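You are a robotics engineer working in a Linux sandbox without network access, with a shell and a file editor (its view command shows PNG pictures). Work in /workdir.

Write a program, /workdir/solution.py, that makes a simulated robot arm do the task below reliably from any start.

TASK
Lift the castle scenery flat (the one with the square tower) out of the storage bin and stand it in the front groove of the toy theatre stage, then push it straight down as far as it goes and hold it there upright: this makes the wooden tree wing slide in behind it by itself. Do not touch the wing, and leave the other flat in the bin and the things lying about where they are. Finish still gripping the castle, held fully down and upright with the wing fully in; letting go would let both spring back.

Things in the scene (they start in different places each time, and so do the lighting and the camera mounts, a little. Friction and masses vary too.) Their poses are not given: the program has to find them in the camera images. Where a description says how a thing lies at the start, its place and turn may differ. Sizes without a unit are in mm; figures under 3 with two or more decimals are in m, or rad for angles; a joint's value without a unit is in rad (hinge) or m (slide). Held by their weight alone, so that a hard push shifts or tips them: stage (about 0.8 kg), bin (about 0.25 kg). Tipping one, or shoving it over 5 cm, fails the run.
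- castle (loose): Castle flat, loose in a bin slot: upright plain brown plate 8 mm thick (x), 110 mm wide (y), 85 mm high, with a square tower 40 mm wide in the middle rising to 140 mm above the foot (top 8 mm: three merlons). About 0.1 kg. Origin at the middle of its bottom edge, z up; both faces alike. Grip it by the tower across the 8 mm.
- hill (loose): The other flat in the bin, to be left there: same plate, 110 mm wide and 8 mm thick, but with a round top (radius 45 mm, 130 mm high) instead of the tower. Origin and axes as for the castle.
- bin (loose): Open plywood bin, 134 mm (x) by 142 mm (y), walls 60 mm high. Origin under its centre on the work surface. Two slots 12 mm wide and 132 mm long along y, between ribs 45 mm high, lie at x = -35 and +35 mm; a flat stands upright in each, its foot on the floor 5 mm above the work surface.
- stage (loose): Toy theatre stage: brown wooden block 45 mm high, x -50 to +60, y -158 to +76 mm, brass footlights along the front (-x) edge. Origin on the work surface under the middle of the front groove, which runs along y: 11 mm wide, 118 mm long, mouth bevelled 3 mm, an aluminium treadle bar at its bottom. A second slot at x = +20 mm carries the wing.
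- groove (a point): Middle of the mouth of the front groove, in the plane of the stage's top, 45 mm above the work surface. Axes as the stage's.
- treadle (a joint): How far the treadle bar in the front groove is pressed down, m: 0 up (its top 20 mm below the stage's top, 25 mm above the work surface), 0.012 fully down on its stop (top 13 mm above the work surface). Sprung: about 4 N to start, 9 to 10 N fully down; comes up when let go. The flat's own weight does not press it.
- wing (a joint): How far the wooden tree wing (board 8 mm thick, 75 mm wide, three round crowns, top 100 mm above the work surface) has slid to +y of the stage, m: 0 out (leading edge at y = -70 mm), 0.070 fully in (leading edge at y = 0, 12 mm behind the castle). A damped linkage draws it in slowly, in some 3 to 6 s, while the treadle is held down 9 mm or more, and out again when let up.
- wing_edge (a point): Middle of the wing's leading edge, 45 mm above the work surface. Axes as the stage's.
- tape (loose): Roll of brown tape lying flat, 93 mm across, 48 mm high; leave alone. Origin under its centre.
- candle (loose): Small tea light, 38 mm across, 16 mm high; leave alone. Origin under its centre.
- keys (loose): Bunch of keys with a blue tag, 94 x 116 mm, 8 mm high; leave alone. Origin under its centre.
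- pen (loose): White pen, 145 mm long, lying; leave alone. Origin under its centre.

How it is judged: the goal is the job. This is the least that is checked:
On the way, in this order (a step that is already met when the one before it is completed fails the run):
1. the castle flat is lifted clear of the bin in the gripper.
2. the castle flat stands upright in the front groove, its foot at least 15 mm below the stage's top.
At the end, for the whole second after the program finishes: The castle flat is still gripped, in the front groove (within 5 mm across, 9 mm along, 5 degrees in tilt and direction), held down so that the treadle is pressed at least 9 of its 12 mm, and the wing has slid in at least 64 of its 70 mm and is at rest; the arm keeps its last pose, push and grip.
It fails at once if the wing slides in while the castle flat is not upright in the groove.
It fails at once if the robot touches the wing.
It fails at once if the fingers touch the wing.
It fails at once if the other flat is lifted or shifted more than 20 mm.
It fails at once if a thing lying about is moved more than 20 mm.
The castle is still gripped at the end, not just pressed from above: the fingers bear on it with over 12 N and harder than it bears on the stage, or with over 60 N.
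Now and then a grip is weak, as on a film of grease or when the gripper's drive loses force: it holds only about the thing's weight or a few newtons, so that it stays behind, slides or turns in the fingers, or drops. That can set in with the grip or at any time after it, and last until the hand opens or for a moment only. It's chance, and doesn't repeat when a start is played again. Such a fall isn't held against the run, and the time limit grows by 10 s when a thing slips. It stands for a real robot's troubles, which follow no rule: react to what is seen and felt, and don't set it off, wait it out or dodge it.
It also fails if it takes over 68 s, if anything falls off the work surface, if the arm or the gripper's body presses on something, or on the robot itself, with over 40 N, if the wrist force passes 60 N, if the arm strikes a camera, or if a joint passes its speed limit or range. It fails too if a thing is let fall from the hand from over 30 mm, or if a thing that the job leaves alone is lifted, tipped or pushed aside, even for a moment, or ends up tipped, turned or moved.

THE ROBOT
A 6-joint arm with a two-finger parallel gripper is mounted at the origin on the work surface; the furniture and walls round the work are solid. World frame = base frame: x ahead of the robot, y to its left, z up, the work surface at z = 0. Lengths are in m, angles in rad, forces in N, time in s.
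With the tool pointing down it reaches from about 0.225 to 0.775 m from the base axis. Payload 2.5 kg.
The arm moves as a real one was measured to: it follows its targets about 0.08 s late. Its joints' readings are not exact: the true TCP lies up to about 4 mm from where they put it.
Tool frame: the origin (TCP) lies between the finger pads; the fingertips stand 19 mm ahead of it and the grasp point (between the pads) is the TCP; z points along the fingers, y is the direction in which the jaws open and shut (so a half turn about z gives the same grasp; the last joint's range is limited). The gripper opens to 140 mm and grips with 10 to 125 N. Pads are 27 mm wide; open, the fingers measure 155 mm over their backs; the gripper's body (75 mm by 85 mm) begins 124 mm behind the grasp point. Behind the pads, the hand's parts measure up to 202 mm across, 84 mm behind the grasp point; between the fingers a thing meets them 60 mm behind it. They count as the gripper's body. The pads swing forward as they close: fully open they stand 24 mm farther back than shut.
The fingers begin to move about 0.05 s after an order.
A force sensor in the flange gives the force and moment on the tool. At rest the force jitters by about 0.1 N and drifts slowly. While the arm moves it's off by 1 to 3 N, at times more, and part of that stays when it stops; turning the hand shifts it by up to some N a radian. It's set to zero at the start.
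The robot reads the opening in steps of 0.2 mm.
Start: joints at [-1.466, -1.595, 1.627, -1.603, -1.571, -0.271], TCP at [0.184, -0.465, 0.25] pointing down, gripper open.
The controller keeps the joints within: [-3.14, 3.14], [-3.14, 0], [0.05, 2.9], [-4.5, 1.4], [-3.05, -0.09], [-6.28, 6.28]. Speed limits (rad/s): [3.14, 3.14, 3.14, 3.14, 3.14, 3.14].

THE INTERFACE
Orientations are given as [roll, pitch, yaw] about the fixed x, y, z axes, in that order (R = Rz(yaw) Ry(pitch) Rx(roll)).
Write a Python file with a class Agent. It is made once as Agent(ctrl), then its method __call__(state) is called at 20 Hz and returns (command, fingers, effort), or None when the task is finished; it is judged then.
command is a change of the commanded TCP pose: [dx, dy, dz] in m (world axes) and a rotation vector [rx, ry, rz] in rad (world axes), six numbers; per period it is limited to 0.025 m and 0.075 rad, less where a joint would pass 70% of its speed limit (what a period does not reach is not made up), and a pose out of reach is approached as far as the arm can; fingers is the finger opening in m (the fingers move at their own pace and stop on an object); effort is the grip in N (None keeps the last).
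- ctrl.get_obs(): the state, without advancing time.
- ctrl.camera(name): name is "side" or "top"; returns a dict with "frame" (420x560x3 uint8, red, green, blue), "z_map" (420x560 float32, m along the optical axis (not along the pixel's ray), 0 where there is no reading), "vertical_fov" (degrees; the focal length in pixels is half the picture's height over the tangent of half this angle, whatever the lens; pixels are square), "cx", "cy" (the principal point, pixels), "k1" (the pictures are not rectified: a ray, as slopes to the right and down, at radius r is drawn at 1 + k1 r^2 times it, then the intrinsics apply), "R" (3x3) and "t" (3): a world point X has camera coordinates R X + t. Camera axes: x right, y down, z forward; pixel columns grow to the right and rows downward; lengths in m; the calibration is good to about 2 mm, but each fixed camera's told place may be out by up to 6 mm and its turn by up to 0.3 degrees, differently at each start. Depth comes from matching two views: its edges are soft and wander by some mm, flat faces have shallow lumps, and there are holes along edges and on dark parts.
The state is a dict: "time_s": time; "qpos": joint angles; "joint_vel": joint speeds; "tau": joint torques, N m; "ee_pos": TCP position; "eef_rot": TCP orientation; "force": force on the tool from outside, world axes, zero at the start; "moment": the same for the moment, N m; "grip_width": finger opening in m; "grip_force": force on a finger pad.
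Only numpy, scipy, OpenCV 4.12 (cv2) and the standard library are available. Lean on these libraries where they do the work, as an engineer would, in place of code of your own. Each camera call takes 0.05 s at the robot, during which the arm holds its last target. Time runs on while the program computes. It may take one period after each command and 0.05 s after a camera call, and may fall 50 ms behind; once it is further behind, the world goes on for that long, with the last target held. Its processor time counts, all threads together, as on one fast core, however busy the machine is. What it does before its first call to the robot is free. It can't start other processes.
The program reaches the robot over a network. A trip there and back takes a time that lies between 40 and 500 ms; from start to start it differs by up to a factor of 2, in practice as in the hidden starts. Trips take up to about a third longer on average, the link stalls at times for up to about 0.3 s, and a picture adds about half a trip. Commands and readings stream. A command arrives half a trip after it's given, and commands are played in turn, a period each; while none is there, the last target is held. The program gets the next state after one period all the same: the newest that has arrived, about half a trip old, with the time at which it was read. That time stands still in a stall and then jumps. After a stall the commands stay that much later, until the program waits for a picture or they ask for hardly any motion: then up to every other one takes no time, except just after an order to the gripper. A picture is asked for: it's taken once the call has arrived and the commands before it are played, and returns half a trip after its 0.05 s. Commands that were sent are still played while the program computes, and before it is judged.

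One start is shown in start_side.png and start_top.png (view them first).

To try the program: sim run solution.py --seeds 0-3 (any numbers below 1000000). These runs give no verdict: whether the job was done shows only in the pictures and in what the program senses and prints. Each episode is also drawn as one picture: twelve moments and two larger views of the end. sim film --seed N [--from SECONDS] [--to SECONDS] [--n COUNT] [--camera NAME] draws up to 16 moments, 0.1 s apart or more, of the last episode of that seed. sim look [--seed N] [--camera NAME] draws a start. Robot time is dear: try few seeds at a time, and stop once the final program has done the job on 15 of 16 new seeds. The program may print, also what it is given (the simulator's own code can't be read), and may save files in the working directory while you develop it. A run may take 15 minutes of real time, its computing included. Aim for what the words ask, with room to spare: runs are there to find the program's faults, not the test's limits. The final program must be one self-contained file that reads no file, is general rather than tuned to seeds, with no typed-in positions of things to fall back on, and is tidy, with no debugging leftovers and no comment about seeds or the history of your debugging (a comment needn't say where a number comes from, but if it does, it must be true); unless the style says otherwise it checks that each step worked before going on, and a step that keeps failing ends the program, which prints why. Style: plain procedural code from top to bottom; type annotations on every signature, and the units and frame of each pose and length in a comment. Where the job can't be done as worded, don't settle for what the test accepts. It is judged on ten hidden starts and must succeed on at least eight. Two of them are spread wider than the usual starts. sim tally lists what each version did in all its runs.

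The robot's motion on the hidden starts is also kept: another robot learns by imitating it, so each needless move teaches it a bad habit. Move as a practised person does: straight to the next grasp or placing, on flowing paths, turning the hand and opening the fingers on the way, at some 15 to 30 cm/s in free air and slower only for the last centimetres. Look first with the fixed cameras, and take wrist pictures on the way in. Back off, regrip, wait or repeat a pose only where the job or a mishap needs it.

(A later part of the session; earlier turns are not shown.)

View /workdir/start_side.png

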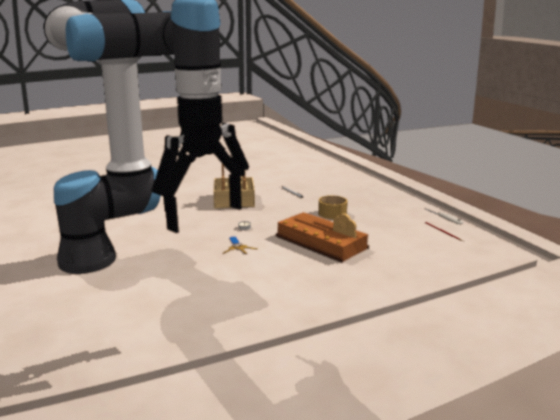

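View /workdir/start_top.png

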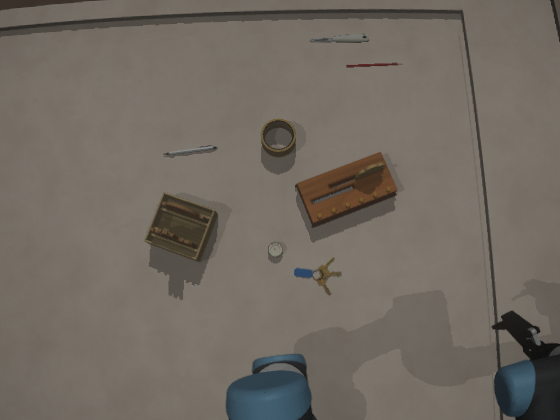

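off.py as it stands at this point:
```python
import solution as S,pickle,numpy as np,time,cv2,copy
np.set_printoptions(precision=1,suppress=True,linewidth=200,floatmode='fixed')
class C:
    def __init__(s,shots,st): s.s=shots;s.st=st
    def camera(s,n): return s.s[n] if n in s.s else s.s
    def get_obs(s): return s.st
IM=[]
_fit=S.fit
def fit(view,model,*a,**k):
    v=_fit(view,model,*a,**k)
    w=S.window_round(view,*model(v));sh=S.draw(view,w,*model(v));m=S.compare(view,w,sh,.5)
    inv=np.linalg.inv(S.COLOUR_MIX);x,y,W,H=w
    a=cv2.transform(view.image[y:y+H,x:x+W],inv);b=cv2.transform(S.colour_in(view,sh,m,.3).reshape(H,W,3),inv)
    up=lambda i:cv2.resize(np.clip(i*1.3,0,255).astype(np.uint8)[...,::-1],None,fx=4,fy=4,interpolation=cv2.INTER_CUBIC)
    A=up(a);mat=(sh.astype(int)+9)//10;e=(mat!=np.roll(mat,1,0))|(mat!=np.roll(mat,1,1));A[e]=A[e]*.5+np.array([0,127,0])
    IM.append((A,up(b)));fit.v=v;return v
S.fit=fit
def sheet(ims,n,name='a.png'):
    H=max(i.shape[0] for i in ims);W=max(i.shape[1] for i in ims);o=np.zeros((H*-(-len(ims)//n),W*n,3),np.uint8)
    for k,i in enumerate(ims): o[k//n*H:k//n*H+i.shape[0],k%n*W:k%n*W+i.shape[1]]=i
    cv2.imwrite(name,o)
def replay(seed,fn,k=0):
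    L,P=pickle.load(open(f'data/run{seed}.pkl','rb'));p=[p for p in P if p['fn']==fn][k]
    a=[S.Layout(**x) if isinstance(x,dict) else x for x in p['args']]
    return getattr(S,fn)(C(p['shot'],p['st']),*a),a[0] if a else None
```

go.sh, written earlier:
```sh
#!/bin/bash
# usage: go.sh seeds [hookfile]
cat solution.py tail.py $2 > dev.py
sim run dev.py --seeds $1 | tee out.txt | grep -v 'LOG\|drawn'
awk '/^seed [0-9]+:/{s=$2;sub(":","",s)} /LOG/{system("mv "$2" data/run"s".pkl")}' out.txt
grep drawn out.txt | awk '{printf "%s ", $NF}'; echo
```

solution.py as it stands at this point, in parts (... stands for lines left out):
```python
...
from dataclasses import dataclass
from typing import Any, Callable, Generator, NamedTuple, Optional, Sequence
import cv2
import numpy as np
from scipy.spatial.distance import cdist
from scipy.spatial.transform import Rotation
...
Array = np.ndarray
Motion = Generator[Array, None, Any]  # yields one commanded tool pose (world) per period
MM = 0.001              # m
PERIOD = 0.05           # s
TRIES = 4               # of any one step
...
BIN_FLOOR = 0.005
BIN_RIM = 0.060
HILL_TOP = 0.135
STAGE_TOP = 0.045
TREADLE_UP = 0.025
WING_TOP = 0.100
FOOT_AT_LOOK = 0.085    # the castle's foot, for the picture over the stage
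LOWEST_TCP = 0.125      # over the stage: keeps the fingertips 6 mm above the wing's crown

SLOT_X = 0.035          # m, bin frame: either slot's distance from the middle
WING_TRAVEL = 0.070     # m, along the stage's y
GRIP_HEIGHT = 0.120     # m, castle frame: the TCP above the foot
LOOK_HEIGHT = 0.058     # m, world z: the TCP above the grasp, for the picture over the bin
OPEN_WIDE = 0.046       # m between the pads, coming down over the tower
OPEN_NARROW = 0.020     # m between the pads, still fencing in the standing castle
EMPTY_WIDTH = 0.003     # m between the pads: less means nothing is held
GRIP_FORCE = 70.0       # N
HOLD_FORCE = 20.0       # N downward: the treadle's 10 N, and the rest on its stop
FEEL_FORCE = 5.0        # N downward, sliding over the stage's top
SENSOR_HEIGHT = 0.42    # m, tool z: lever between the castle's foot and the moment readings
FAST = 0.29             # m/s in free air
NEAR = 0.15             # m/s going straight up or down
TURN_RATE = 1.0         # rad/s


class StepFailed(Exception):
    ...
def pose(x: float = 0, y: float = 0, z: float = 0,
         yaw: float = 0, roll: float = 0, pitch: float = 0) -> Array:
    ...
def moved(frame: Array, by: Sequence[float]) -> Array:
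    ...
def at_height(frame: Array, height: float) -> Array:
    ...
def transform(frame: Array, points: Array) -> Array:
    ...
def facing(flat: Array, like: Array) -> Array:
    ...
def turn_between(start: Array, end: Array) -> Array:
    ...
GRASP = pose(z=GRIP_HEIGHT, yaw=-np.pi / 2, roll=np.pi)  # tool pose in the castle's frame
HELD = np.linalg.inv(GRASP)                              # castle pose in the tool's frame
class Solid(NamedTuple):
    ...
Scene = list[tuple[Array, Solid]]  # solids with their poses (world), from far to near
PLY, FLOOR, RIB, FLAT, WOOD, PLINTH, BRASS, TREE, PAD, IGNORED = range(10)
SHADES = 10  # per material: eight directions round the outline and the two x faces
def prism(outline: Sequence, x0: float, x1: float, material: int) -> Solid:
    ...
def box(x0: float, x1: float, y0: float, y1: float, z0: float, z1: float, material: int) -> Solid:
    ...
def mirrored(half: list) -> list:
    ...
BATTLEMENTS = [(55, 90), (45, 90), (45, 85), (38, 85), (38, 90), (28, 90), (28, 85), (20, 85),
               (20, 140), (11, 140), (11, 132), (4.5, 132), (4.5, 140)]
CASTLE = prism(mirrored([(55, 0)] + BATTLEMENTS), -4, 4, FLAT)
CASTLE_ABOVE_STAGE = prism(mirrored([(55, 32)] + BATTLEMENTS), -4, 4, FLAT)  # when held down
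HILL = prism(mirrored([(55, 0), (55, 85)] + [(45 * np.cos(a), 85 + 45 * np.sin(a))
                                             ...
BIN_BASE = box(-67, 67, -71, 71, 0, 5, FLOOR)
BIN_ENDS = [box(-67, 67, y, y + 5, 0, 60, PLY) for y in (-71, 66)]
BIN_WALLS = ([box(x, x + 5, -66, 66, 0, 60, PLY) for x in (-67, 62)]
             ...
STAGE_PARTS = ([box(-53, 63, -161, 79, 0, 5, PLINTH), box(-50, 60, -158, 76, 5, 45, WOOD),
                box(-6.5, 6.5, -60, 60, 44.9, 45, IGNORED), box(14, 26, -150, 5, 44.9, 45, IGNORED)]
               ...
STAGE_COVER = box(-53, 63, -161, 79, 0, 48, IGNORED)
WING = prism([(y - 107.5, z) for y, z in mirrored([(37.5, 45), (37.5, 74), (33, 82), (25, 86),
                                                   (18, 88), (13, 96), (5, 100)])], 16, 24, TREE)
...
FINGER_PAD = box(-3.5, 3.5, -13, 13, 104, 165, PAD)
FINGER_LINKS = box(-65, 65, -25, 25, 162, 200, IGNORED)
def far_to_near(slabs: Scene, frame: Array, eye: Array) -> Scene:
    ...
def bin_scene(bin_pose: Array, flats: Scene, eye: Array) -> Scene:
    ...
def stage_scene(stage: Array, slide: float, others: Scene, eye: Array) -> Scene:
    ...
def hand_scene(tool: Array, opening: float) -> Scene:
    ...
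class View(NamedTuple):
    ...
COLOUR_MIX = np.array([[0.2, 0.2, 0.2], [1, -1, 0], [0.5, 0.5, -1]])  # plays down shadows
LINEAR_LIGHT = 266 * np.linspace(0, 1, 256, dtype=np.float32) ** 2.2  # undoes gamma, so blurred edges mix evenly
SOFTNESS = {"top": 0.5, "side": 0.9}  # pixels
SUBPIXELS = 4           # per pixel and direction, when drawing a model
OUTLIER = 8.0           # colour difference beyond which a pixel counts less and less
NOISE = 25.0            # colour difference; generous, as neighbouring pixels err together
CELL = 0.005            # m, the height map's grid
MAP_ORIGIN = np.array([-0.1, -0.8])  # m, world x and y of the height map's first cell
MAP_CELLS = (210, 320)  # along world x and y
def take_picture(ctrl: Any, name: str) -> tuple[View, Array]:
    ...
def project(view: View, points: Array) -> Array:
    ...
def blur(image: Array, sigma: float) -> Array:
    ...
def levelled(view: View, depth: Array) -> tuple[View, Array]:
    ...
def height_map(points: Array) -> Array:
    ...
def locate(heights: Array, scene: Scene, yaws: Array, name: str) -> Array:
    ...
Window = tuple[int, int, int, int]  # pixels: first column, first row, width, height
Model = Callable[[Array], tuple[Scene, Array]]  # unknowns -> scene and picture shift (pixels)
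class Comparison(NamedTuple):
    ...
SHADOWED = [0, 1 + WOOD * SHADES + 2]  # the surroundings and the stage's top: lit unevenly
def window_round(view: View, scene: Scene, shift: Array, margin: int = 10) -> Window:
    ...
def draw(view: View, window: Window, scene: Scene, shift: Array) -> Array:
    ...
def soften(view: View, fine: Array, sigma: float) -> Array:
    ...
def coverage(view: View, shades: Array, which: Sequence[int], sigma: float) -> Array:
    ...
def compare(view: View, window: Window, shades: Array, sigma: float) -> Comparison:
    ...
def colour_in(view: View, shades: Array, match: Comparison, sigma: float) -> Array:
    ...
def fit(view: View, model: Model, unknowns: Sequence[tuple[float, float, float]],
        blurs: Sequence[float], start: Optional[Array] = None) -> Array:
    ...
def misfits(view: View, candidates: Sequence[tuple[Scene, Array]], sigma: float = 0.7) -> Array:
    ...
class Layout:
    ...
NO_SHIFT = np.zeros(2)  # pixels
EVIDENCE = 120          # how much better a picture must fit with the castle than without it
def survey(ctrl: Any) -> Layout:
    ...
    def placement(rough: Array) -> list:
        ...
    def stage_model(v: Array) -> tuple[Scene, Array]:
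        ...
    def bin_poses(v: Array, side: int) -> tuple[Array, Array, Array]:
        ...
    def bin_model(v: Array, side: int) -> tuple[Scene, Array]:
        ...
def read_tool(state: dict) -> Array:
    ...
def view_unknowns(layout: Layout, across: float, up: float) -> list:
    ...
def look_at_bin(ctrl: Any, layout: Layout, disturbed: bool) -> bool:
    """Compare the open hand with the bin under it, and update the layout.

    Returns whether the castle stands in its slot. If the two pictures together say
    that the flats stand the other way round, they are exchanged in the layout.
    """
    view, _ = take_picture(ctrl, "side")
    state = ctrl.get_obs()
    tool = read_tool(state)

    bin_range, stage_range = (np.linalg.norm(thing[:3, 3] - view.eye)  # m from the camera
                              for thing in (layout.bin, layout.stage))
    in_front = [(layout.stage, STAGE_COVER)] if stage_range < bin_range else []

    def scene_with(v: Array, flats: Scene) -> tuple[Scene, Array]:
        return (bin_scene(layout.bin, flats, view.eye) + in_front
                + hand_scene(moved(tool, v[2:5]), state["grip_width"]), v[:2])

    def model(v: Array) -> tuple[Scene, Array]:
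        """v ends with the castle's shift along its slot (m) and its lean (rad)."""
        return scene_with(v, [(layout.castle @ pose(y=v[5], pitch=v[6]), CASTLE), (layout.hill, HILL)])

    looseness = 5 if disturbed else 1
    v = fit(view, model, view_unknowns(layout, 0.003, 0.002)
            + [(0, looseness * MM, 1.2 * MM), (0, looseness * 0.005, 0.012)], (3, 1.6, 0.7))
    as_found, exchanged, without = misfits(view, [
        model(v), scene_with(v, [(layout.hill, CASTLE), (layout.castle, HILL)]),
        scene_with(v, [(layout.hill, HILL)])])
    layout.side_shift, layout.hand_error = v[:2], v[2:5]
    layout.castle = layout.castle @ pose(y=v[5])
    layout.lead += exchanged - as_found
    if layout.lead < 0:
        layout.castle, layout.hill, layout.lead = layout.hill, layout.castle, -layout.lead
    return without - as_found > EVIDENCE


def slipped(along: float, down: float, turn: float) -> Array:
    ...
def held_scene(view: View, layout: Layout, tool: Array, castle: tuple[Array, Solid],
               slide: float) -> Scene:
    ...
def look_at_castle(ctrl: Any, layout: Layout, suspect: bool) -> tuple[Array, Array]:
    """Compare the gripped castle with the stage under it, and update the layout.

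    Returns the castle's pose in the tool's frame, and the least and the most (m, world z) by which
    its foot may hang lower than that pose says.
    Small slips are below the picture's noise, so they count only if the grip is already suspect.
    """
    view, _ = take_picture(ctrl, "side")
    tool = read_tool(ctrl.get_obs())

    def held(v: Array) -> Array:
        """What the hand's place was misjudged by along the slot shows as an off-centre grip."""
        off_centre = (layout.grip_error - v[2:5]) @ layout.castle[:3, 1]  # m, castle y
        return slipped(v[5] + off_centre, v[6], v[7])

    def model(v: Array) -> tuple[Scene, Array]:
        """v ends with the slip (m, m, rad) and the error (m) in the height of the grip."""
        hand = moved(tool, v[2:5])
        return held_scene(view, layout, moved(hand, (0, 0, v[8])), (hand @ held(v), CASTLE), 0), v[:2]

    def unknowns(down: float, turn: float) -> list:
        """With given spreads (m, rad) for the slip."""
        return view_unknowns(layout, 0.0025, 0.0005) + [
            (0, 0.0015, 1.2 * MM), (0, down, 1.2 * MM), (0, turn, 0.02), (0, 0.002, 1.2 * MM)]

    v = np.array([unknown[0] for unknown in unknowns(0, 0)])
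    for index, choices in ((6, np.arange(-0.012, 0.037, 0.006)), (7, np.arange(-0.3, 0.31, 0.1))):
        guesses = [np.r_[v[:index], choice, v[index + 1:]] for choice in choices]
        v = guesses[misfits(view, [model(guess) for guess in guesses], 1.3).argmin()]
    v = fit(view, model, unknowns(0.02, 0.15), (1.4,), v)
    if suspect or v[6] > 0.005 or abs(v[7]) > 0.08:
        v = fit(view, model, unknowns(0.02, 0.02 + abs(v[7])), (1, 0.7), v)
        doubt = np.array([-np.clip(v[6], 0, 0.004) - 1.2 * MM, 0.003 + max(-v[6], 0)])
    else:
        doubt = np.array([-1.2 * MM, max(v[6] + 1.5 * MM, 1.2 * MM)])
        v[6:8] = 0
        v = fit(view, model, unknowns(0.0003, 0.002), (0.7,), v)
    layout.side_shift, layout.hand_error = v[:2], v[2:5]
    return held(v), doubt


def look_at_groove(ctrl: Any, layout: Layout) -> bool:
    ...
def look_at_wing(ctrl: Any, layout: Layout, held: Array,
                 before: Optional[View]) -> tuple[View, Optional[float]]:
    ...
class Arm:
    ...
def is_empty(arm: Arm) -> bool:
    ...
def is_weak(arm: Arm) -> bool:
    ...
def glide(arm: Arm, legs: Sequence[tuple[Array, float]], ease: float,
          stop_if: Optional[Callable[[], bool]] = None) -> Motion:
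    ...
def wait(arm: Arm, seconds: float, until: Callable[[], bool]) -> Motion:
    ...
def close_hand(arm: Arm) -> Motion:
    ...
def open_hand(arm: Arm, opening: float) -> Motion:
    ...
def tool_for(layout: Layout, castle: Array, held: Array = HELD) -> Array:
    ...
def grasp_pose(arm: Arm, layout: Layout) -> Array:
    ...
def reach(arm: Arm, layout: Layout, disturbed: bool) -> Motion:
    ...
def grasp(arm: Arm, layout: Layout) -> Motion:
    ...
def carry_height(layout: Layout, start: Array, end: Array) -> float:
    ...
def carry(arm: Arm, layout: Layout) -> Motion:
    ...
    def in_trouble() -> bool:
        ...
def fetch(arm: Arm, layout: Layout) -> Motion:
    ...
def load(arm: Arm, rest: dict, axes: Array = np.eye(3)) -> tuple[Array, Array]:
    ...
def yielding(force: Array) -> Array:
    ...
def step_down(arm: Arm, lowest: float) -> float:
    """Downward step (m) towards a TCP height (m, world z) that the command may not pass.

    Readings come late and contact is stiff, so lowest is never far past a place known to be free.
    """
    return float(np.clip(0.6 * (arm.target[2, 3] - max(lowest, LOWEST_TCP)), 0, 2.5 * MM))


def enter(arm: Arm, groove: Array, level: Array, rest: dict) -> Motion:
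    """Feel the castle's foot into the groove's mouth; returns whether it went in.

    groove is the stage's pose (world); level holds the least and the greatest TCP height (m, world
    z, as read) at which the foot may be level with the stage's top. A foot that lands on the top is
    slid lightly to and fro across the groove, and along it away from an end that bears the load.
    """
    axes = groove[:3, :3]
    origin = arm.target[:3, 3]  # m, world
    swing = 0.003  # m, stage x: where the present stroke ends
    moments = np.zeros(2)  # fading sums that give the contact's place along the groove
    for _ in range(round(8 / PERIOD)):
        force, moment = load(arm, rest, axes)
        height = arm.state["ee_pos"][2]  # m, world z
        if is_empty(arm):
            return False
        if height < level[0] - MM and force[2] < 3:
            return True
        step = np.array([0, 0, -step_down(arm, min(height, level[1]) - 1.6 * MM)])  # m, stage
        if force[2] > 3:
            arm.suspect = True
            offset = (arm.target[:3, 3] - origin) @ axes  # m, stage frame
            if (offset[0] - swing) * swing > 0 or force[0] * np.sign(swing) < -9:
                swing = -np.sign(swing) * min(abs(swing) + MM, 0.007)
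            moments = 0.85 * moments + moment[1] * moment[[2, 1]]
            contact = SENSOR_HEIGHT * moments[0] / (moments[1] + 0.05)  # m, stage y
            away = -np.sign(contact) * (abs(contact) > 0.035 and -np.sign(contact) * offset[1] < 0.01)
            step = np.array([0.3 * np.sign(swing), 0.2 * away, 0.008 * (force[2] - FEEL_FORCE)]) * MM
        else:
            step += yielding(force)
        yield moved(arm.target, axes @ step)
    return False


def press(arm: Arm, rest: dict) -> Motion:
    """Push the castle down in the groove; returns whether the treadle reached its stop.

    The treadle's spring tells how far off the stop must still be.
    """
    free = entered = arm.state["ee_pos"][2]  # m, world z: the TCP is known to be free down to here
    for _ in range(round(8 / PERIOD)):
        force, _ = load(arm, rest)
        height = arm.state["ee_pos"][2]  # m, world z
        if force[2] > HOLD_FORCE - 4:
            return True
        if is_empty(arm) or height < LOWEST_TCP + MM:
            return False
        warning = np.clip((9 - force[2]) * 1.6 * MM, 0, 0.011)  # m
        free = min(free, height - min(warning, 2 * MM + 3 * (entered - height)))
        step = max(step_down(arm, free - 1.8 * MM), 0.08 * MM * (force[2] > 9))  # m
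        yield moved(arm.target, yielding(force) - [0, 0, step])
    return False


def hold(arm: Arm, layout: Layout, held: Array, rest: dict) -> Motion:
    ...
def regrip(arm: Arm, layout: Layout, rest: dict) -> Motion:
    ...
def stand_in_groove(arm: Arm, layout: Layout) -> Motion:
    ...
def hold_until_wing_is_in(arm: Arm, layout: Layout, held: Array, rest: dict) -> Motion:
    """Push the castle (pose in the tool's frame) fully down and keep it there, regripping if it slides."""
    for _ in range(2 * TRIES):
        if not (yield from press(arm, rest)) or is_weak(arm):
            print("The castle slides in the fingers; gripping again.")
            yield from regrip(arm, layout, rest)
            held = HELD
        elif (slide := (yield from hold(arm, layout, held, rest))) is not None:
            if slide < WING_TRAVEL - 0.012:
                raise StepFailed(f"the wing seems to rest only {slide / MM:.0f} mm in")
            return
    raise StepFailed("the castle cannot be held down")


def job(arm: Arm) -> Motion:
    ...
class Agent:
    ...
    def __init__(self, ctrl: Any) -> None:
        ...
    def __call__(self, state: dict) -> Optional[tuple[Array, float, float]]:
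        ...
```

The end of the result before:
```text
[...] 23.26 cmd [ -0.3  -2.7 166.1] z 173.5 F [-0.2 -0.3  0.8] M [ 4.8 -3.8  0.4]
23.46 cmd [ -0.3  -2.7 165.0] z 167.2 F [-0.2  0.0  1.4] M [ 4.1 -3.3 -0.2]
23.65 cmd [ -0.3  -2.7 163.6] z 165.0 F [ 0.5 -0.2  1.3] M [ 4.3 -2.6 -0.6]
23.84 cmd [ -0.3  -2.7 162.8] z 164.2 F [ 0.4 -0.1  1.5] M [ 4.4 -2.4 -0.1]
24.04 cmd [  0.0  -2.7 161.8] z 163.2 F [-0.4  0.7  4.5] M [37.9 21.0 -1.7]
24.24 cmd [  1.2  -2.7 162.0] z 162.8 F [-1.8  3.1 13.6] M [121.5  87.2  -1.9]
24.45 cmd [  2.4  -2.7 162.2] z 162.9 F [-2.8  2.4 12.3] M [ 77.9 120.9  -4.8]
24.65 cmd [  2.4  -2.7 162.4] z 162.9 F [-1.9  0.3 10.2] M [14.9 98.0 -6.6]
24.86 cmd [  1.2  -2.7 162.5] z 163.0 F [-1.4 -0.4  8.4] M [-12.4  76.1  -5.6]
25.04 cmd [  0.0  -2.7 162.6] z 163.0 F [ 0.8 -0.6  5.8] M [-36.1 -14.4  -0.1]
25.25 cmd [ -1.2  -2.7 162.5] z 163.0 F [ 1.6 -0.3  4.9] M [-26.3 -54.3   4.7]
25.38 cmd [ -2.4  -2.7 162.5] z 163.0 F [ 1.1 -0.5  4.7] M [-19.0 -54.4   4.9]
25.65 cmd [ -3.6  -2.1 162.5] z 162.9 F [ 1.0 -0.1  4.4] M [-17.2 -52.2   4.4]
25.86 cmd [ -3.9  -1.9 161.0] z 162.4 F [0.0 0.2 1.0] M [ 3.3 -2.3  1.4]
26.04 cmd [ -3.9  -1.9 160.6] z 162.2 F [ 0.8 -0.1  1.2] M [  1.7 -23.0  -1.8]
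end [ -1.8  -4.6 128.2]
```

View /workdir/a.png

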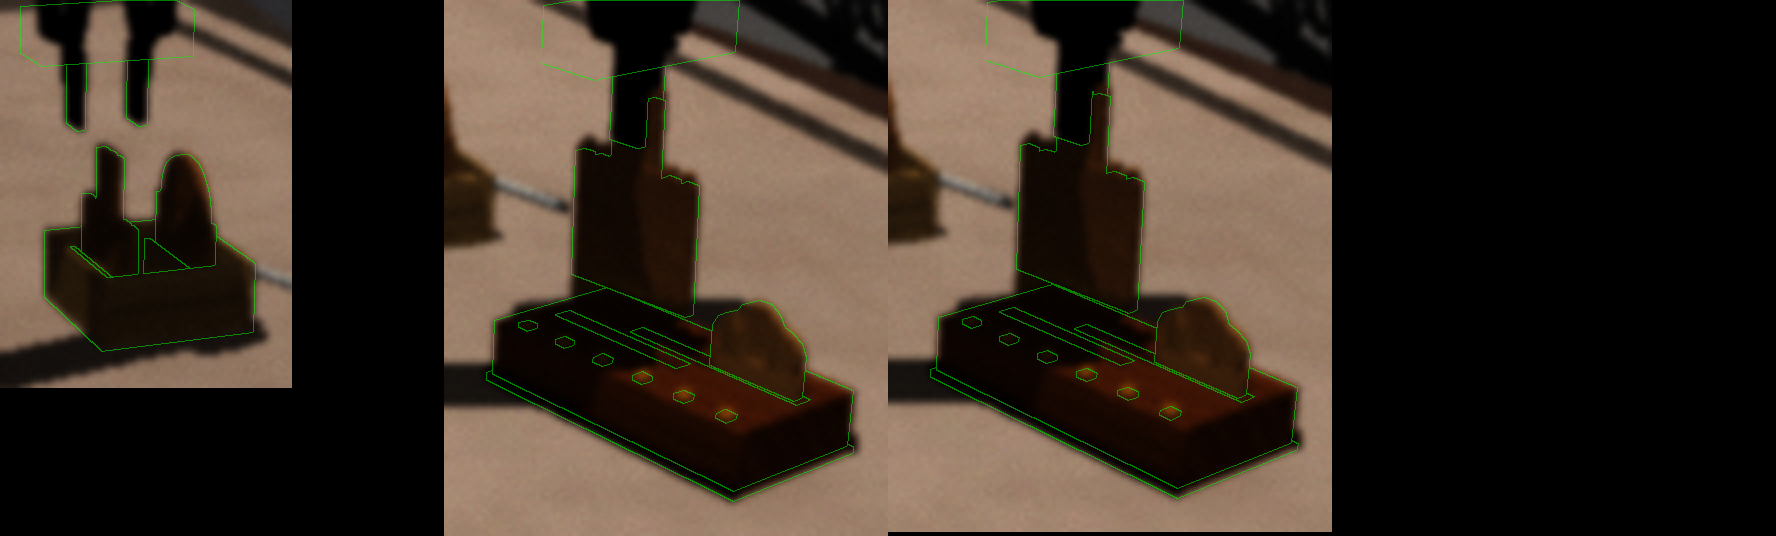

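```bash
cd /workdir; cat > t15.py <<'E'
from off import *
import off
shots={s:pickle.load(open(f'data/s{s}.pkl','rb'))['top'] for s in range(12)};st=pickle.load(open('data/s0.pkl','rb'))['st']
for s in(12,13,14,15): shots[s]=pickle.load(open(f'data/run{s}.pkl','rb'))[1][0]['shot']
def red(v,fr):
    f=fr.astype(float);w=np.clip(f[...,0]/(f[...,1]+5)-1.35,0,None);w[110:]=0;w[:,:300]=0;w[:,440:]=0
    r,c=np.nonzero(w);px=np.c_[c,r].astype(np.float32)
    K=np.array([[v.focal,0,v.centre[0]],[0,v.focal,v.centre[1]],[0,0,1]]);sl=cv2.undistortPoints(px[:,None],K,np.array([v.k1,0,0,0]))[:,0]
    d=np.c_[sl,np.ones(len(sl))]@v.turn;p=v.eye+d*((.004-v.eye[2])/d[:,2:]);return np.array([p[:,0].mean(),(p[:,1].min()+p[:,1].max())/2*.5+p[:,1].mean()*.5])
A=[];B=[];H=[];o=[];tool=S.read_tool(st)
for s,sh in shots.items():
    v,d=S.take_picture(C({'top':sh},None),'top');l,_=S.levelled(v,d);A.append(red(v,sh['frame']));B.append(red(l,sh['frame']))
    f=tool@S.HELD@S.pose(z=.024)
    u,w=S.project(l,S.transform(f,np.array([[.074,0,.13]])))[0].astype(int)
    im=cv2.resize(np.clip(cv2.copyMakeBorder(sh['frame'],0,50,0,50,0)[w-25:w+35,u-25:u+35,::-1]*2.,0,255).astype(np.uint8),None,fx=6,fy=6,interpolation=cv2.INTER_CUBIC)
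    px=(S.project(l,S.transform(f@S.pose(x=.0737),S.FINGER_PAD.corners))-[u-25,w-25]+.5)*6
    cv2.polylines(im,[cv2.convexHull(np.int32(px))],True,(0,255,0));o.append(im)
A=np.array(A)*1e3;B=np.array(B)*1e3;print(A.mean(0),A.std(0),B.mean(0),B.std(0));print((A-A.mean(0)).T);print((B-A.mean(0)).T);np.save('B.npy',B-A.mean(0))
sheet(o[:2]+o[8:9]+o[13:],3)
E
python3 t15.py
```

View /workdir/a.png

```text
[ 970.5 -255.7] [5.0 4.1] [ 970.4 -256.6] [3.3 3.9]
[[ 3.2 -5.8  6.7  1.1 -9.6 -3.5  3.5  3.7 -0.4  7.6 -1.3 -8.8 -1.0  6.1 -0.4 -0.9]
 [-3.0 11.1 -0.9 -2.0 -2.0 -4.4 -0.3  4.5 -5.4 -0.7 -0.7 -4.2  1.1 -1.3  4.2  3.8]]
[[ 2.4 -3.1  1.0  3.0 -3.0 -0.3  2.9 -4.3  2.6  7.2 -0.5 -5.8 -3.4 -2.2  1.1  1.5]
 [-4.0  5.6 -3.0  3.2 -4.1 -5.3  2.2  3.5 -6.0 -0.6 -7.0 -3.5 -2.8  0.3  5.0  0.7]]
```

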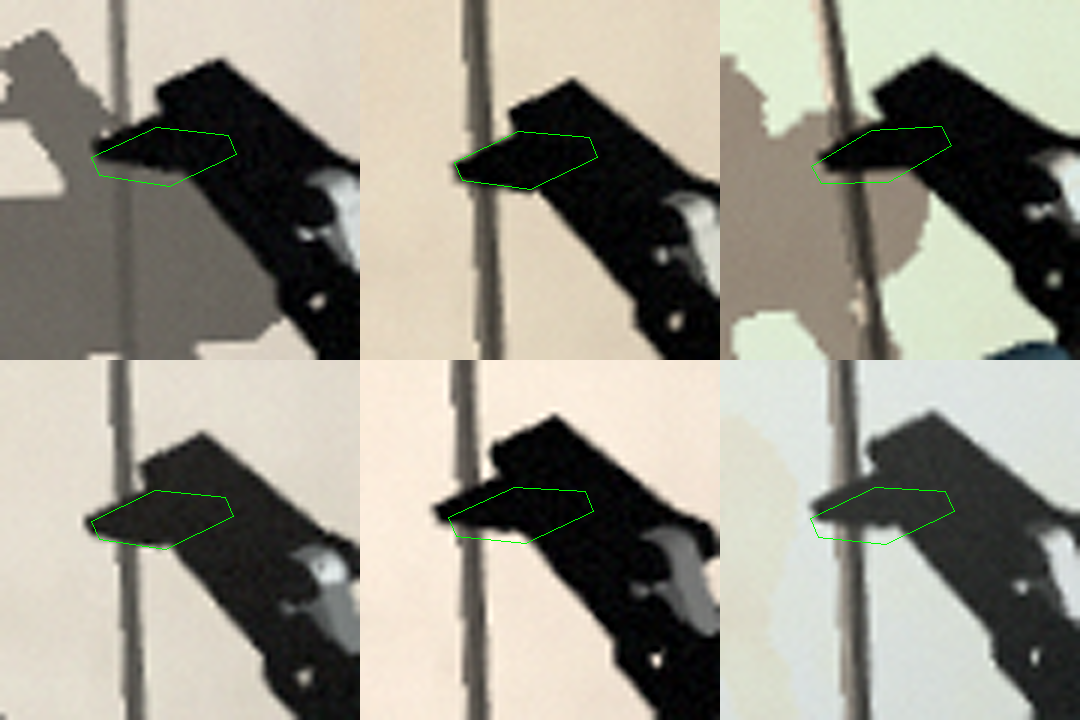

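```bash
cd /workdir; cat > t16.py <<'E'
exec(open('t15.py').read().split("def red")[0])
B=np.load('B.npy');tool=S.read_tool(st)
V=[S.levelled(*S.take_picture(C({'top':sh},None),'top'))[0] for sh in shots.values()]
def run(name,parts,blurs=(2,1.2,.7)):
    E=[];c=0;IM.clear()
    for v in V:
        f=tool@S.HELD@S.pose(z=.024);sg=np.sign((v.eye-f[:3,3])@f[:3,0]);f=f@S.pose(yaw=np.pi*(sg<0))@S.pose(x=.0737)
        m=lambda e:([(S.moved(f,(*e,0)),p) for p in parts],S.NO_SHIFT)
        e=S.fit(v,m,[(0,.004,1e-3)]*2,blurs);E.append(e*1e3);c+=S.misfits(v,[m(e)])[0]
    E=np.array(E);print(name,round(c),'mean',(E-B).mean(0),'sd',(E-B).std(0),(E-B).T[1])
    return E
run('pad',[S.FINGER_PAD,S.box(-35,40,-25,25,160,200,S.IGNORED)])
for x1 in(18,24,30):
 for z0 in (164,170):
  for w in(13,17):
    E=run((x1,z0,w),[S.FINGER_PAD,S.box(-3.5,x1,-w,w,z0,185,S.PAD),S.box(-45,40,-25,25,184,230,S.IGNORED)])
run('pad',[S.FINGER_PAD,S.box(-35,40,-25,25,160,200,S.IGNORED)])
sheet([a for a,b in IM],8)
E
OPENBLAS_NUM_THREADS=1 python3 t16.py
```

View /workdir/a.png

```text
pad 563 mean [0.4 1.6] sd [3.0 3.8] [ 4.1 -4.4  3.4 -1.3  4.8  5.5 -2.2 -4.5  5.8  0.4  6.9  5.7  3.3  1.2 -3.3 -0.4]
(18, 164, 13) 1891 mean [1.9 1.5] sd [1.8 3.8] [ 3.9 -3.8  3.5 -4.4  5.9  5.8 -4.1 -4.7  4.9  1.8  5.2  5.3  3.9  2.6 -0.8 -0.3]
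(18, 164, 17) 2025 mean [2.0 1.6] sd [1.8 3.9] [ 3.9 -3.6  3.5 -4.3  5.8  5.6 -4.4 -4.6  4.9  2.3  5.2  6.0  3.9  2.7 -0.6 -0.4]
(18, 170, 13) 1866 mean [1.9 1.5] sd [1.8 3.8] [ 4.0 -3.8  3.5 -4.5  5.9  5.8 -4.1 -4.7  4.9  1.8  5.2  5.3  3.9  2.6 -0.8 -0.3]
(18, 170, 17) 2025 mean [2.0 1.6] sd [1.8 3.9] [ 3.9 -3.6  3.5 -4.3  5.8  5.6 -4.4 -4.6  4.9  2.3  5.2  6.0  3.9  2.7 -0.6 -0.4]
(24, 164, 13) 2205 mean [2.0 1.5] sd [1.8 3.8] [ 4.1 -3.8  3.5 -4.4  5.6  5.9 -4.3 -4.6  4.9  1.8  5.0  5.3  3.7  2.7 -0.9 -0.4]
(24, 164, 17) 2353 mean [1.9 1.6] sd [1.8 3.9] [ 3.9 -3.7  3.5 -4.3  5.7  5.9 -4.4 -4.6  4.8  1.8  5.0  6.0  3.9  2.5 -0.5 -0.4]
(24, 170, 13) 2199 mean [2.0 1.5] sd [1.8 3.8] [ 4.1 -3.8  3.5 -4.4  5.6  5.9 -4.3 -4.6  4.9  1.8  5.0  5.3  3.7  2.7 -0.9 -0.4]
(24, 170, 17) 2355 mean [1.9 1.6] sd [1.8 3.8] [ 3.9 -3.7  3.5 -4.3  5.6  5.9 -4.4 -4.6  4.8  1.8  5.0  6.0  3.9  2.5 -0.5 -0.4]
(30, 164, 13) 2492 mean [1.9 1.5] sd [1.8 3.8] [ 4.0 -3.6  3.2 -4.2  5.8  5.5 -4.2 -4.7  4.7  2.0  4.9  5.5  4.0  2.4 -0.5 -0.3]
(30, 164, 17) 2700 mean [1.9 1.5] sd [1.8 3.8] [ 4.0 -3.7  3.3 -4.3  5.9  5.6 -4.4 -4.9  4.7  1.8  4.9  5.5  3.7  2.5 -0.6 -0.3]
(30, 170, 13) 2492 mean [1.9 1.5] sd [1.8 3.8] [ 4.0 -3.6  3.2 -4.2  5.8  5.5 -4.2 -4.7  4.7  2.0  4.9  5.5  4.0  2.4 -0.5 -0.3]
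(30, 170, 17) 2700 mean [1.9 1.5] sd [1.8 3.8] [ 4.0 -3.7  3.3 -4.3  5.9  5.6 -4.4 -4.9  4.7  1.8  4.9  5.5  3.7  2.5 -0.6 -0.3]
pad 563 mean [0.4 1.6] sd [3.0 3.8] [ 4.1 -4.4  3.4 -1.3  4.8  5.5 -2.2 -4.5  5.8  0.4  6.9  5.7  3.3  1.2 -3.3 -0.4]
```

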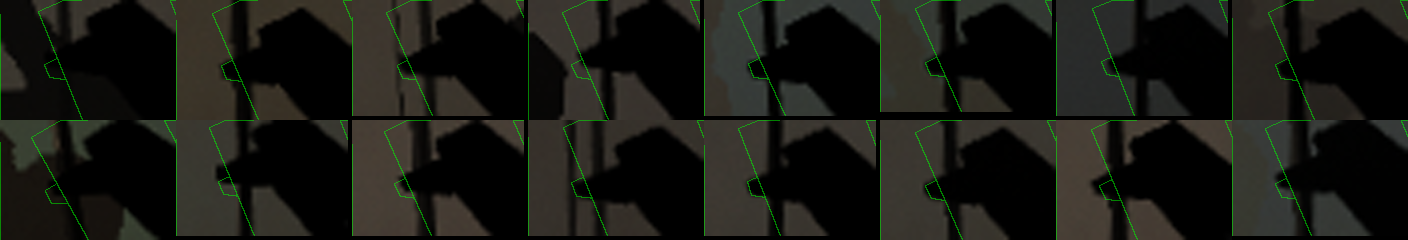

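```bash
cd /workdir; python3 - <<'E'
s=open('t16.py').read()
s=s[:s.index("run('pad'")].replace("(0,.004,1e-3)","(0,.01,1e-3)").replace("@S.pose(x=.0737)","@S.pose(x=.0737,yaw=-np.pi/2)")
s+='''
from scipy.optimize import minimize
S.fit=off._fit
def parts(p):
    tip,w,w2,a,b,c,d,e,f,g=p
    return [S.box(-w,w,-3.5,3.5,tip,170,S.PAD),S.prism([(-3.5,e),(a,b),(c,d),(g,240),(f,240)],-w2,w2,S.PAD),S.box(-25,25,-70,30,235,240,S.IGNORED)]
p=np.array([104,13,13.5,18,172,24,190,165,-50,0.]);E=B.copy()
for it in range(3):
    def cost(p):
        c=0;P=parts(p)
        for v,e in list(zip(V,E))[::2]:
            f=tool@S.HELD@S.pose(z=.024);sg=np.sign((v.eye-f[:3,3])@f[:3,0]);f=f@S.pose(yaw=np.pi*(sg<0))@S.pose(x=.0737,yaw=-np.pi/2)
            f=S.moved(f,(*e*1e-3,0));w=S.window_round(v,[(f,q) for q in parts(p0)],S.NO_SHIFT);c+=S.compare(v,w,S.draw(v,w,[(f,q) for q in P],S.NO_SHIFT),1).misfit
        return c
    p0=p.copy();p=minimize(cost,p,method='Nelder-Mead',options=dict(maxfev=250,initial_simplex=np.r_[[p],p+np.diag([2,1,2,4,4,4,5,4,6,6])])).x
    E=run(p,parts(p));E-=(E-B).mean(0)
S.fit=off.fit;run(p,parts(p));sheet([np.clip((a/255.)**.45*400,0,255).astype(np.uint8) for a,b in IM],8)
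'''
open('t16.py','w').write(s)
E
OPENBLAS_NUM_THREADS=1 python3 t16.py
```

View /workdir/a.png

```text
[ 97.0  13.7  12.5  21.2 173.7  29.0 174.6 172.9 -47.4   5.1] 7821 mean [ 0.8 -0.6] sd [1.5 3.5] [ 1.4 -6.0 -0.0 -5.8  3.2  3.9 -5.7 -6.9  0.8  1.0  2.0  2.6  2.5  0.9 -1.1 -2.3]
[ 93.3  10.3  13.2  20.8 176.3  28.9 178.9 178.2 -43.0  10.1] 6921 mean [0.3 0.3] sd [1.6 3.6] [ 2.8 -4.9  1.3 -5.5  4.4  4.7 -5.3 -6.0  2.2  1.7  3.0  3.2  3.0  2.0  0.1 -1.4]
[ 91.0   9.6  13.0  25.9 178.1  28.9 179.2 177.7 -44.8   9.5] 7025 mean [0.2 0.3] sd [1.6 3.6] [ 3.3 -4.7  1.3 -5.7  4.5  4.4 -5.6 -5.7  2.1  1.3  3.1  3.4  2.7  1.8  0.3 -1.5]
[ 91.0   9.6  13.0  25.9 178.1  28.9 179.2 177.7 -44.8   9.5] 7025 mean [0.2 0.3] sd [1.6 3.6] [ 3.3 -4.7  1.3 -5.7  4.5  4.4 -5.6 -5.7  2.1  1.3  3.1  3.4  2.7  1.8  0.3 -1.5]
```

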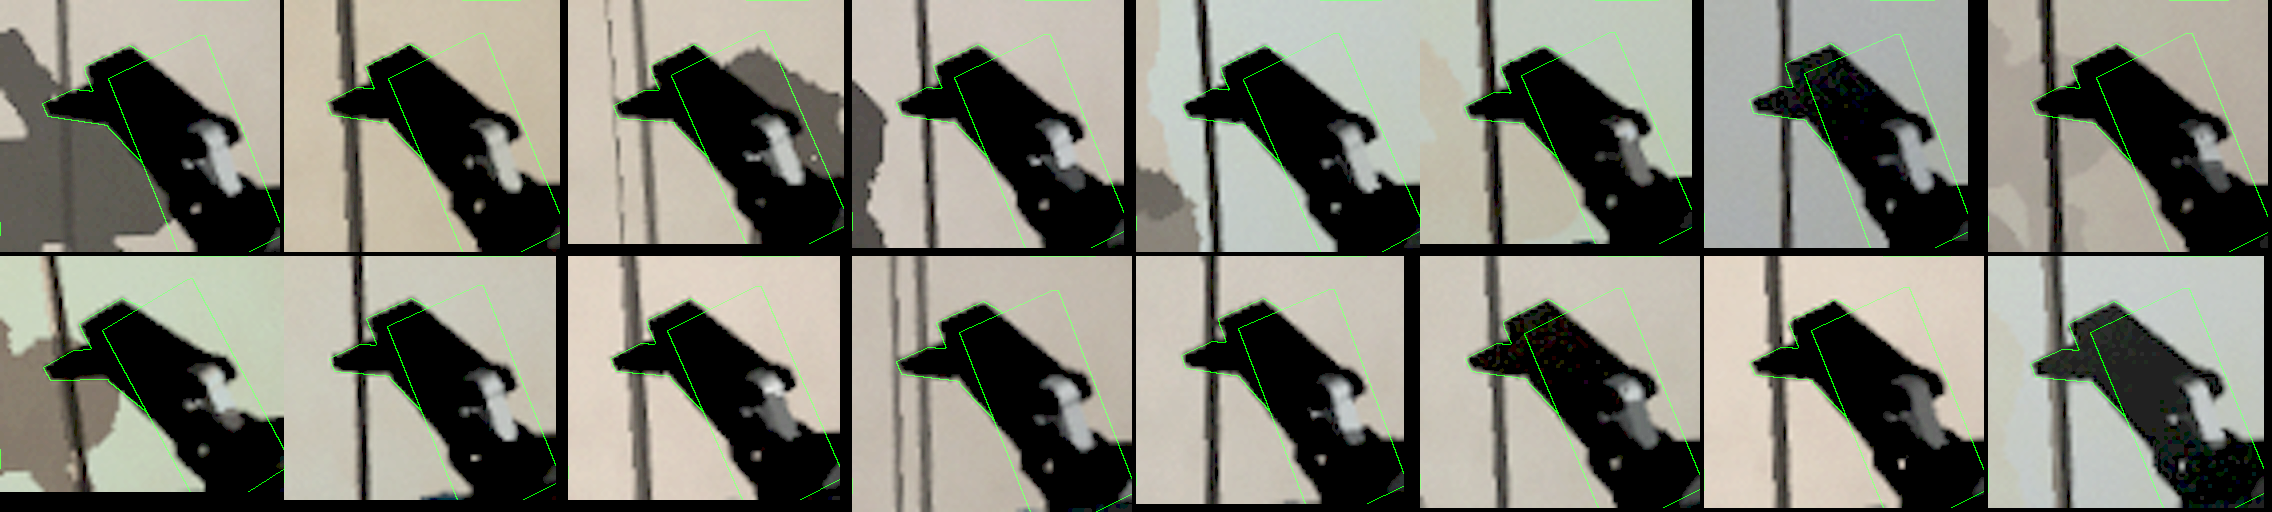

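```bash
cd /workdir; cp data/run14.pkl data/k14.pkl; cp data/run15.pkl data/k15.pkl; cat > t17.py <<'E'
from off import *
import off
f0=off._fit
for s in('truth/run4','truth/run8','truth/run10','truth/run12','data/run13','data/k14','data/k15'):
    L,P=pickle.load(open(s+'.pkl','rb'));p=[p for p in P if p['fn']=='look_at_castle'][0];l=S.Layout(**p['args'][0]);R=l.stage[:3,:3]
    tr=[p['p'] for p in P if p['fn']=='truth'];tr=tr[0] if tr else l.stage[:3,3]+R@[-.0055,0,0] if '14' in s else l.stage[:3,3]
    got=[]
    def f(view,model,u,b,v=None): got.append((view,model,u,v.copy()));return f0(view,model,u,b,v)
    S.fit=f;S.look_at_castle(C(p['shot'],p['st']),S.Layout(**p['args'][0]),False);view,model,u,v0=got[0];print(s,v0[6:8]*[1e3,57])
    for sp in(.0025,.0045):
        u=np.array(u);u[2:4,1]=sp;uf=u.copy();uf[6,1]=.0003;uf[7,1]=.002
        vf=f0(view,model,uf,(1.4,.7));vl=f0(view,model,u,(1.4,.7),np.r_[vf[:6],v0[6:]] if abs(v0[6])>.007 else vf)
        m=S.misfits(view,[model(vf),model(vl)])
        def err(v):
            l.hand_error=v[2:5];h=S.slipped(v[5]+(l.grip_error-v[2:5])@l.castle[:3,1],v[6],v[7]);return ((tr-S.tool_for(l,S.facing(l.stage,S.read_tool(p['st'])@S.HELD),h)[:3,3])@R*1e3)[:2]
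        print('  ',sp,'firm',err(vf),vf[2:6]*1e3,'loose',err(vl),vl[6:8]*[1e3,57],'gain %.0f'%(m[0]-m[1]))
E
OPENBLAS_NUM_THREADS=1 python3 t17.py
```

```text
truth/run4 [0.0 0.0]
   0.0025 firm [0.2 0.2] [-0.4  1.2  1.2 -0.5] loose [-0.0  0.9] [ 0.4 -0.9] gain 13
   0.0045 firm [0.2 0.4] [-0.8 -0.0  1.3 -0.3] loose [-0.2  0.6] [ 0.5 -0.9] gain 5
truth/run8 [-6.0 -5.7]
   0.0025 firm [0.2 0.3] [ 5.2 -0.5  1.9  1.3] loose [-0.7 -0.4] [-2.6 -0.7] gain 101
   0.0045 firm [1.5 0.8] [5.9 2.4 1.5 2.0] loose [-0.9 -0.6] [-3.0 -0.7] gain 23
truth/run10 [6.0 0.0]
   0.0025 firm [ 0.6 -1.3] [ 2.3 -2.3 -0.9  0.2] loose [1.6 1.8] [2.8 0.2] gain 11
   0.0045 firm [ 0.0 -3.2] [ 1.3 -4.1 -0.8 -0.6] loose [ 0.2 -2.2] [ 2.1 -0.7] gain 21
truth/run12 [ 0.0 -5.7]
   0.0025 firm [-0.0  2.6] [ 0.2  4.2 -0.1  0.7] loose [-0.7  0.9] [ 2.5 -0.8] gain 25
   0.0045 firm [0.2 3.8] [ 1.0  6.4 -0.1  1.9] loose [0.5 1.7] [4.0 2.4] gain -13
data/run13 [ 0.0 -5.7]
   0.0025 firm [-0.2 -0.3] [ 0.0  1.1  1.8 -0.7] loose [-0.4 -0.2] [ 1.8 -0.5] gain 3
   0.0045 firm [-0.8 -1.6] [-1.1 -1.3  1.9 -2.0] loose [-0.5 -0.5] [ 1.3 -0.4] gain 64
data/k14 [ 6.0 -5.7]
   0.0025 firm [-3.5  1.9] [ 0.7  5.5  2.1 -1.1] loose [-3.7  2.2] [ 2.0 -0.9] gain -32
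   0.0045 firm [-2.8  2.5] [ 1.2  6.4  2.0 -0.3] loose [-2.5  2.6] [ 2.0 -0.4] gain -20
data/k15 [36.0  0.0]
   0.0025 firm [ 2.3 -2.7] [ 0.8 -4.8  0.4 -1.2] loose [ 3.0 -2.3] [34.3 -0.4] gain 453
   0.0045 firm [ 2.5 -1.8] [ 2.0 -1.8  0.4 -0.4] loose [ 2.8 -2.0] [34.1 -0.5] gain 438
```

```bash
cd /workdir; python3 - <<'E'
s=open('solution.py').read()
def rep(a,b):
    global s
    assert s.count(a)==1,a
    s=s.replace(a,b)
def between(a,b,new):
    global s
    i=s.index(a);j=s.index(b,i);s=s[:i]+new+s[j:]
between("def enter(","def press(",'''def enter(arm: Arm, groove: Array, level: Array, rest: dict) -> Motion:
    """Feel the castle's foot into the groove's mouth; returns whether it went in.

    groove is the stage's pose (world); level holds the least and the greatest TCP height (m, world
    z, as read) at which the foot may be level with the stage's top. A foot that lands on the top is
    slid lightly to and fro across the groove, and then along it away from the end that bears on it.
    """
    axes = groove[:3, :3]
    origin = arm.target[:3, 3]  # m, world
    middle, swing = np.zeros(2), 0.004  # m, stage x-y from the origin: the strokes' middle and reach
    strokes = [middle + [swing, 0], middle - [swing, 0]]
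    landed = None  # m, world z: the TCP's height when the foot last touched
    bearing = 0.0  # m, stage y: where the foot bears while it slides
    for _ in range(round(11 / PERIOD)):
        force, moment = load(arm, rest, axes)
        height = arm.state["ee_pos"][2]  # m, world z
        offset = ((arm.target[:3, 3] - origin) @ axes)[:2]  # m, stage x-y
        if is_empty(arm):
            return False
        if force[2] < 3:
            if height < level[0] - MM:
                return True
            step = yielding(force) - [0, 0, step_down(arm, min(height, level[1]) - 1.6 * MM)]
        else:
            if landed is not None and landed - height > 0.7 * MM:  # one corner has dropped in
                middle, swing = offset, 1.5 * MM
                strokes = [middle + [swing, 0], middle - [swing, 0]]
            landed, arm.suspect = height, True
            bearing += 0.2 * (moment[0] / force[2] - bearing)
            if np.linalg.norm(strokes[0] - offset) < 0.4 * MM:
                strokes.pop(0)
            if not strokes:
                middle = middle - [0, 0.004 * np.sign(bearing) * (abs(bearing) > 0.025)]
                swing = min(swing + MM, 0.007)
                strokes = [middle, middle + [swing, 0], middle - [swing, 0]]
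            way = strokes[0] - offset  # m, stage x-y
            step = np.r_[0.4 * way / np.linalg.norm(way), 0.008 * (force[2] - FEEL_FORCE)] * MM
        yield moved(arm.target, axes @ step)
    return False


''')
s=s.replace("0.4 * way / np.linalg.norm(way)","0.4 * way / max(np.linalg.norm(way), 0.4 * MM)")
between("SENSOR_HEIGHT","FAST","")
rep("v[6] > 0.005 or abs(v[7]) > 0.08","v[6] > 0.007 or abs(v[7]) > 0.09")
rep("view_unknowns(layout, 0.0025, 0.0005)","view_unknowns(layout, 0.003, 0.0005)")
rep("view_unknowns(layout, 0.003, 0.002)","view_unknowns(layout, 0.0035, 0.002)")
rep("EMPTY_WIDTH = 0.003 ","EMPTY_WIDTH = 0.0015")
rep("""        if not (yield from press(arm, rest)) or is_weak(arm):
            print("The castle slides in the fingers; gripping again.")""","""        slip = GRASP @ held  # the castle's pose, from where it should be in the fingers
        askew = slip[2, 3] < -0.012 or abs(slip[2, 1]) > 0.09
        if not (yield from press(arm, rest)) or is_weak(arm) or askew:
            print("The castle has slid in the fingers; gripping again.")""")
open('solution.py','w').write(s)
E
cat > exp4.py <<'E'

_enter=enter
def enter(arm,groove,level,rest):
    p0=at_height(arm.target,level[1]+.003)
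    for off in((3,0,0),(0,7,0),(0,-7,0),(3,6,.025),(0,6,.025),(0,0,0)):
        g=moved(p0,groove[:3,:3]@[off[0]*MM,off[1]*MM,0])@HELD@pose(roll=off[2])@GRASP
        yield from glide(arm,[(at_height(arm.target,level[1]+.003),.04),(g,.04)],.15)
        for _ in range(3): yield arm.target
        print(off,'%.2f'%arm.state['time_s']);r=yield from _enter(arm,groove,level+np.array([-.0014,.0014])*(off[2]>0),rest)
    return r
E
./go.sh 16 exp4.py
(cat expw.py; echo "EV=[('carry',9,.02,3)]
def is_weak(a): return False if _tag[0]=='carry' else a.state['grip_force']<52") > h.py; ./go.sh 17 h.py
```

```text
seed 16: ran (33.51 s, 0.78 s of it while the program computed)
  peaks (forces smoothed over 0.04 s; joint_speed as a share of its limit): {'wrist_N': 32.35, 'joint_speed': 0.25}
  printed:
    0.26 survey bin [648.0 170.0] 11 stage [ 446.3 -128.5] -6 lead 496 err [0.0 0.0 0.0] shift [0.0 0.0] cpu 0.31
    4.40 look_at_bin True lead 1321 err [-4.1 -1.0  0.9] shift [1.5 0.3] cpu 0.11
    5.79 grasp True Fmax [1.8 0.8 1.1] F [-1.8 -0.5  3.0] M [-2.4 16.0  3.4] z 124.3 w 5.5 g 69 gmin 0 d [  4.2   0.3 -58.6]
    8.20 carry True Fmax [4.0 2.0 5.0] F [-2.7 -2.7 -0.8] M [-36.3  29.2   3.8] z 212.4 w 5.5 g 68 gmin 68 d [-134.4 -311.6   79.9]
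    8.62 look_at_castle doubt [-1.2  1.2] foot [-0.8  0.1] roll -0.0 lead 1321 err [-1.2  2.2  1.1] shift [2.1 0.2] cpu 0.18
    (3, 0, 0) 9.83
    12.53 enter True Fmax [ 6.4  2.9 18.3] F [-2.2  0.3 -1.0] M [ 2.8 10.4  3.7] z 161.5 w 5.5 g 68 gmin 68 d [-3.4 -0.6 -4.9]
    (0, 7, 0) 13.18
    16.02 enter True Fmax [4.7 1.8 8.9] F [-2.7 -0.1 -1.4] M [-1.3 11.0  5.1] z 161.5 w 5.5 g 68 gmin 68 d [-1.2 -2.8 -4.9]
    (0, -7, 0) 16.77
    20.15 enter True Fmax [ 5.3  4.2 11.9] F [-2.9  0.4 -0.7] M [ 6.3 58.8 -1.7] z 161.4 w 5.5 g 68 gmin 68 d [ 2.4  4.0 -4.9]
    (3, 6, 0.025) 20.73
    23.90 enter True Fmax [ 5.3  3.6 13.2] F [-1.6 -0.8 -0.3] M [-53.2  16.1   2.4] z 160.1 w 5.5 g 68 gmin 68 d [-3.2 -0.2 -7.2]
    (0, 6, 0.025) 24.39
    26.00 enter True Fmax [2.9 1.3 3.4] F [-1.9 -0.9 -0.7] M [-55.2  17.3   4.0] z 159.9 w 5.5 g 68 gmin 68 d [ 0.8 -0.2 -6.7]
    (0, 0, 0) 26.59
    27.52 enter True Fmax [2.5 1.0 1.3] F [-1.7  0.3 -0.9] M [1.4 9.6 4.7] z 161.6 w 5.5 g 68 gmin 68 d [ 0.0  0.0 -5.3]
    28.89 press True Fmax [ 4.1  2.0 13.0] F [-5.3  2.9 21.2] M [108.5 141.4   4.1] z 131.4 w 5.5 g 71 gmin 68 d [ -0.0   0.0 -29.3]
    32.06 wing 70.0
    32.13 hold 0.07 Fmax [ 7.9  4.8 32.0] F [-4.1  0.2 21.1] M [21.7 78.1  4.0] z 131.4 w 5.5 g 71 gmin 71 d [-1.0  0.7  0.5]
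    Done: the castle is held down and the wing is in.
1 run
/workdir/pics/film_30_16.png 
seed 17: ran (20.82 s, 0.87 s of it while the program computed)
  peaks (forces smoothed over 0.04 s; joint_speed as a share of its limit): {'wrist_N': 17.89, 'joint_speed': 0.32}
  printed:
    0.14 survey bin [444.5 211.7] 9 stage [ 617.7 -192.8] -5 lead 165 err [0.0 0.0 0.0] shift [0.0 0.0] cpu 0.31
    3.94 look_at_bin True lead 961 err [-2.1  4.7  0.8] shift [-0.0  1.9] cpu 0.10
    5.21 grasp True Fmax [1.6 1.1 2.3] F [ 0.4 -0.1  2.9] M [-6.0  9.9 -0.9] z 124.4 w 5.5 g 69 gmin 0 d [  1.3  -5.5 -58.5]
    5.61 WEAK ['carry', 9, 0.02, 3]
    6.25 carry False Fmax [1.4 1.0 3.1] F [ 1.2 -0.3 -0.3] M [-2.7  2.8 -1.4] z 202.7 w 0.0 g 0 gmin 0 d [ -0.0  -0.0 110.5]
    The grip did not hold; gripping again.
    7.67 look_at_bin True lead 1747 err [-1.8  4.4  1.1] shift [-0.2  1.9] cpu 0.10
    8.99 grasp True Fmax [1.4 1.0 2.0] F [-0.3  0.7  3.0] M [-10.2  21.2  -1.7] z 124.1 w 5.5 g 68 gmin 0 d [ -0.2   2.3 -58.0]
    12.72 carry True Fmax [3.1 2.6 3.3] F [ 1.5  0.8 -0.9] M [-2.9  4.3 -2.6] z 209.5 w 5.5 g 68 gmin 68 d [ 241.8 -374.5   79.9]
    13.00 look_at_castle doubt [-1.2  2.4] foot [ 1.8 -0.1] roll -0.0 lead 1747 err [-0.7  2.5  0.9] shift [0.1 1.7] cpu 0.17
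    14.65 enter True Fmax [1.5 0.7 1.6] F [ 1.4 -0.1 -0.3] M [-2.1  6.3 -2.7] z 162.0 w 5.5 g 68 gmin 68 d [ 0.0 -0.0 -5.1]
    16.51 press True Fmax [ 1.9  1.5 14.4] F [-0.8  1.2 15.8] M [ 55.6 105.8  -1.7] z 132.5 w 5.5 g 70 gmin 68 d [ -0.2   0.1 -28.6]
    19.41 wing 65.0
    19.48 hold 0.065 Fmax [ 1.5  1.9 19.0] F [-0.1  0.6 17.0] M [12.5 48.6 -3.6] z 132.4 w 5.5 g 70 gmin 70 d [-0.8  0.4 -0.0]
    Done: the castle is held down and the wing is in.
1 run
/workdir/pics/film_31_17.png
```

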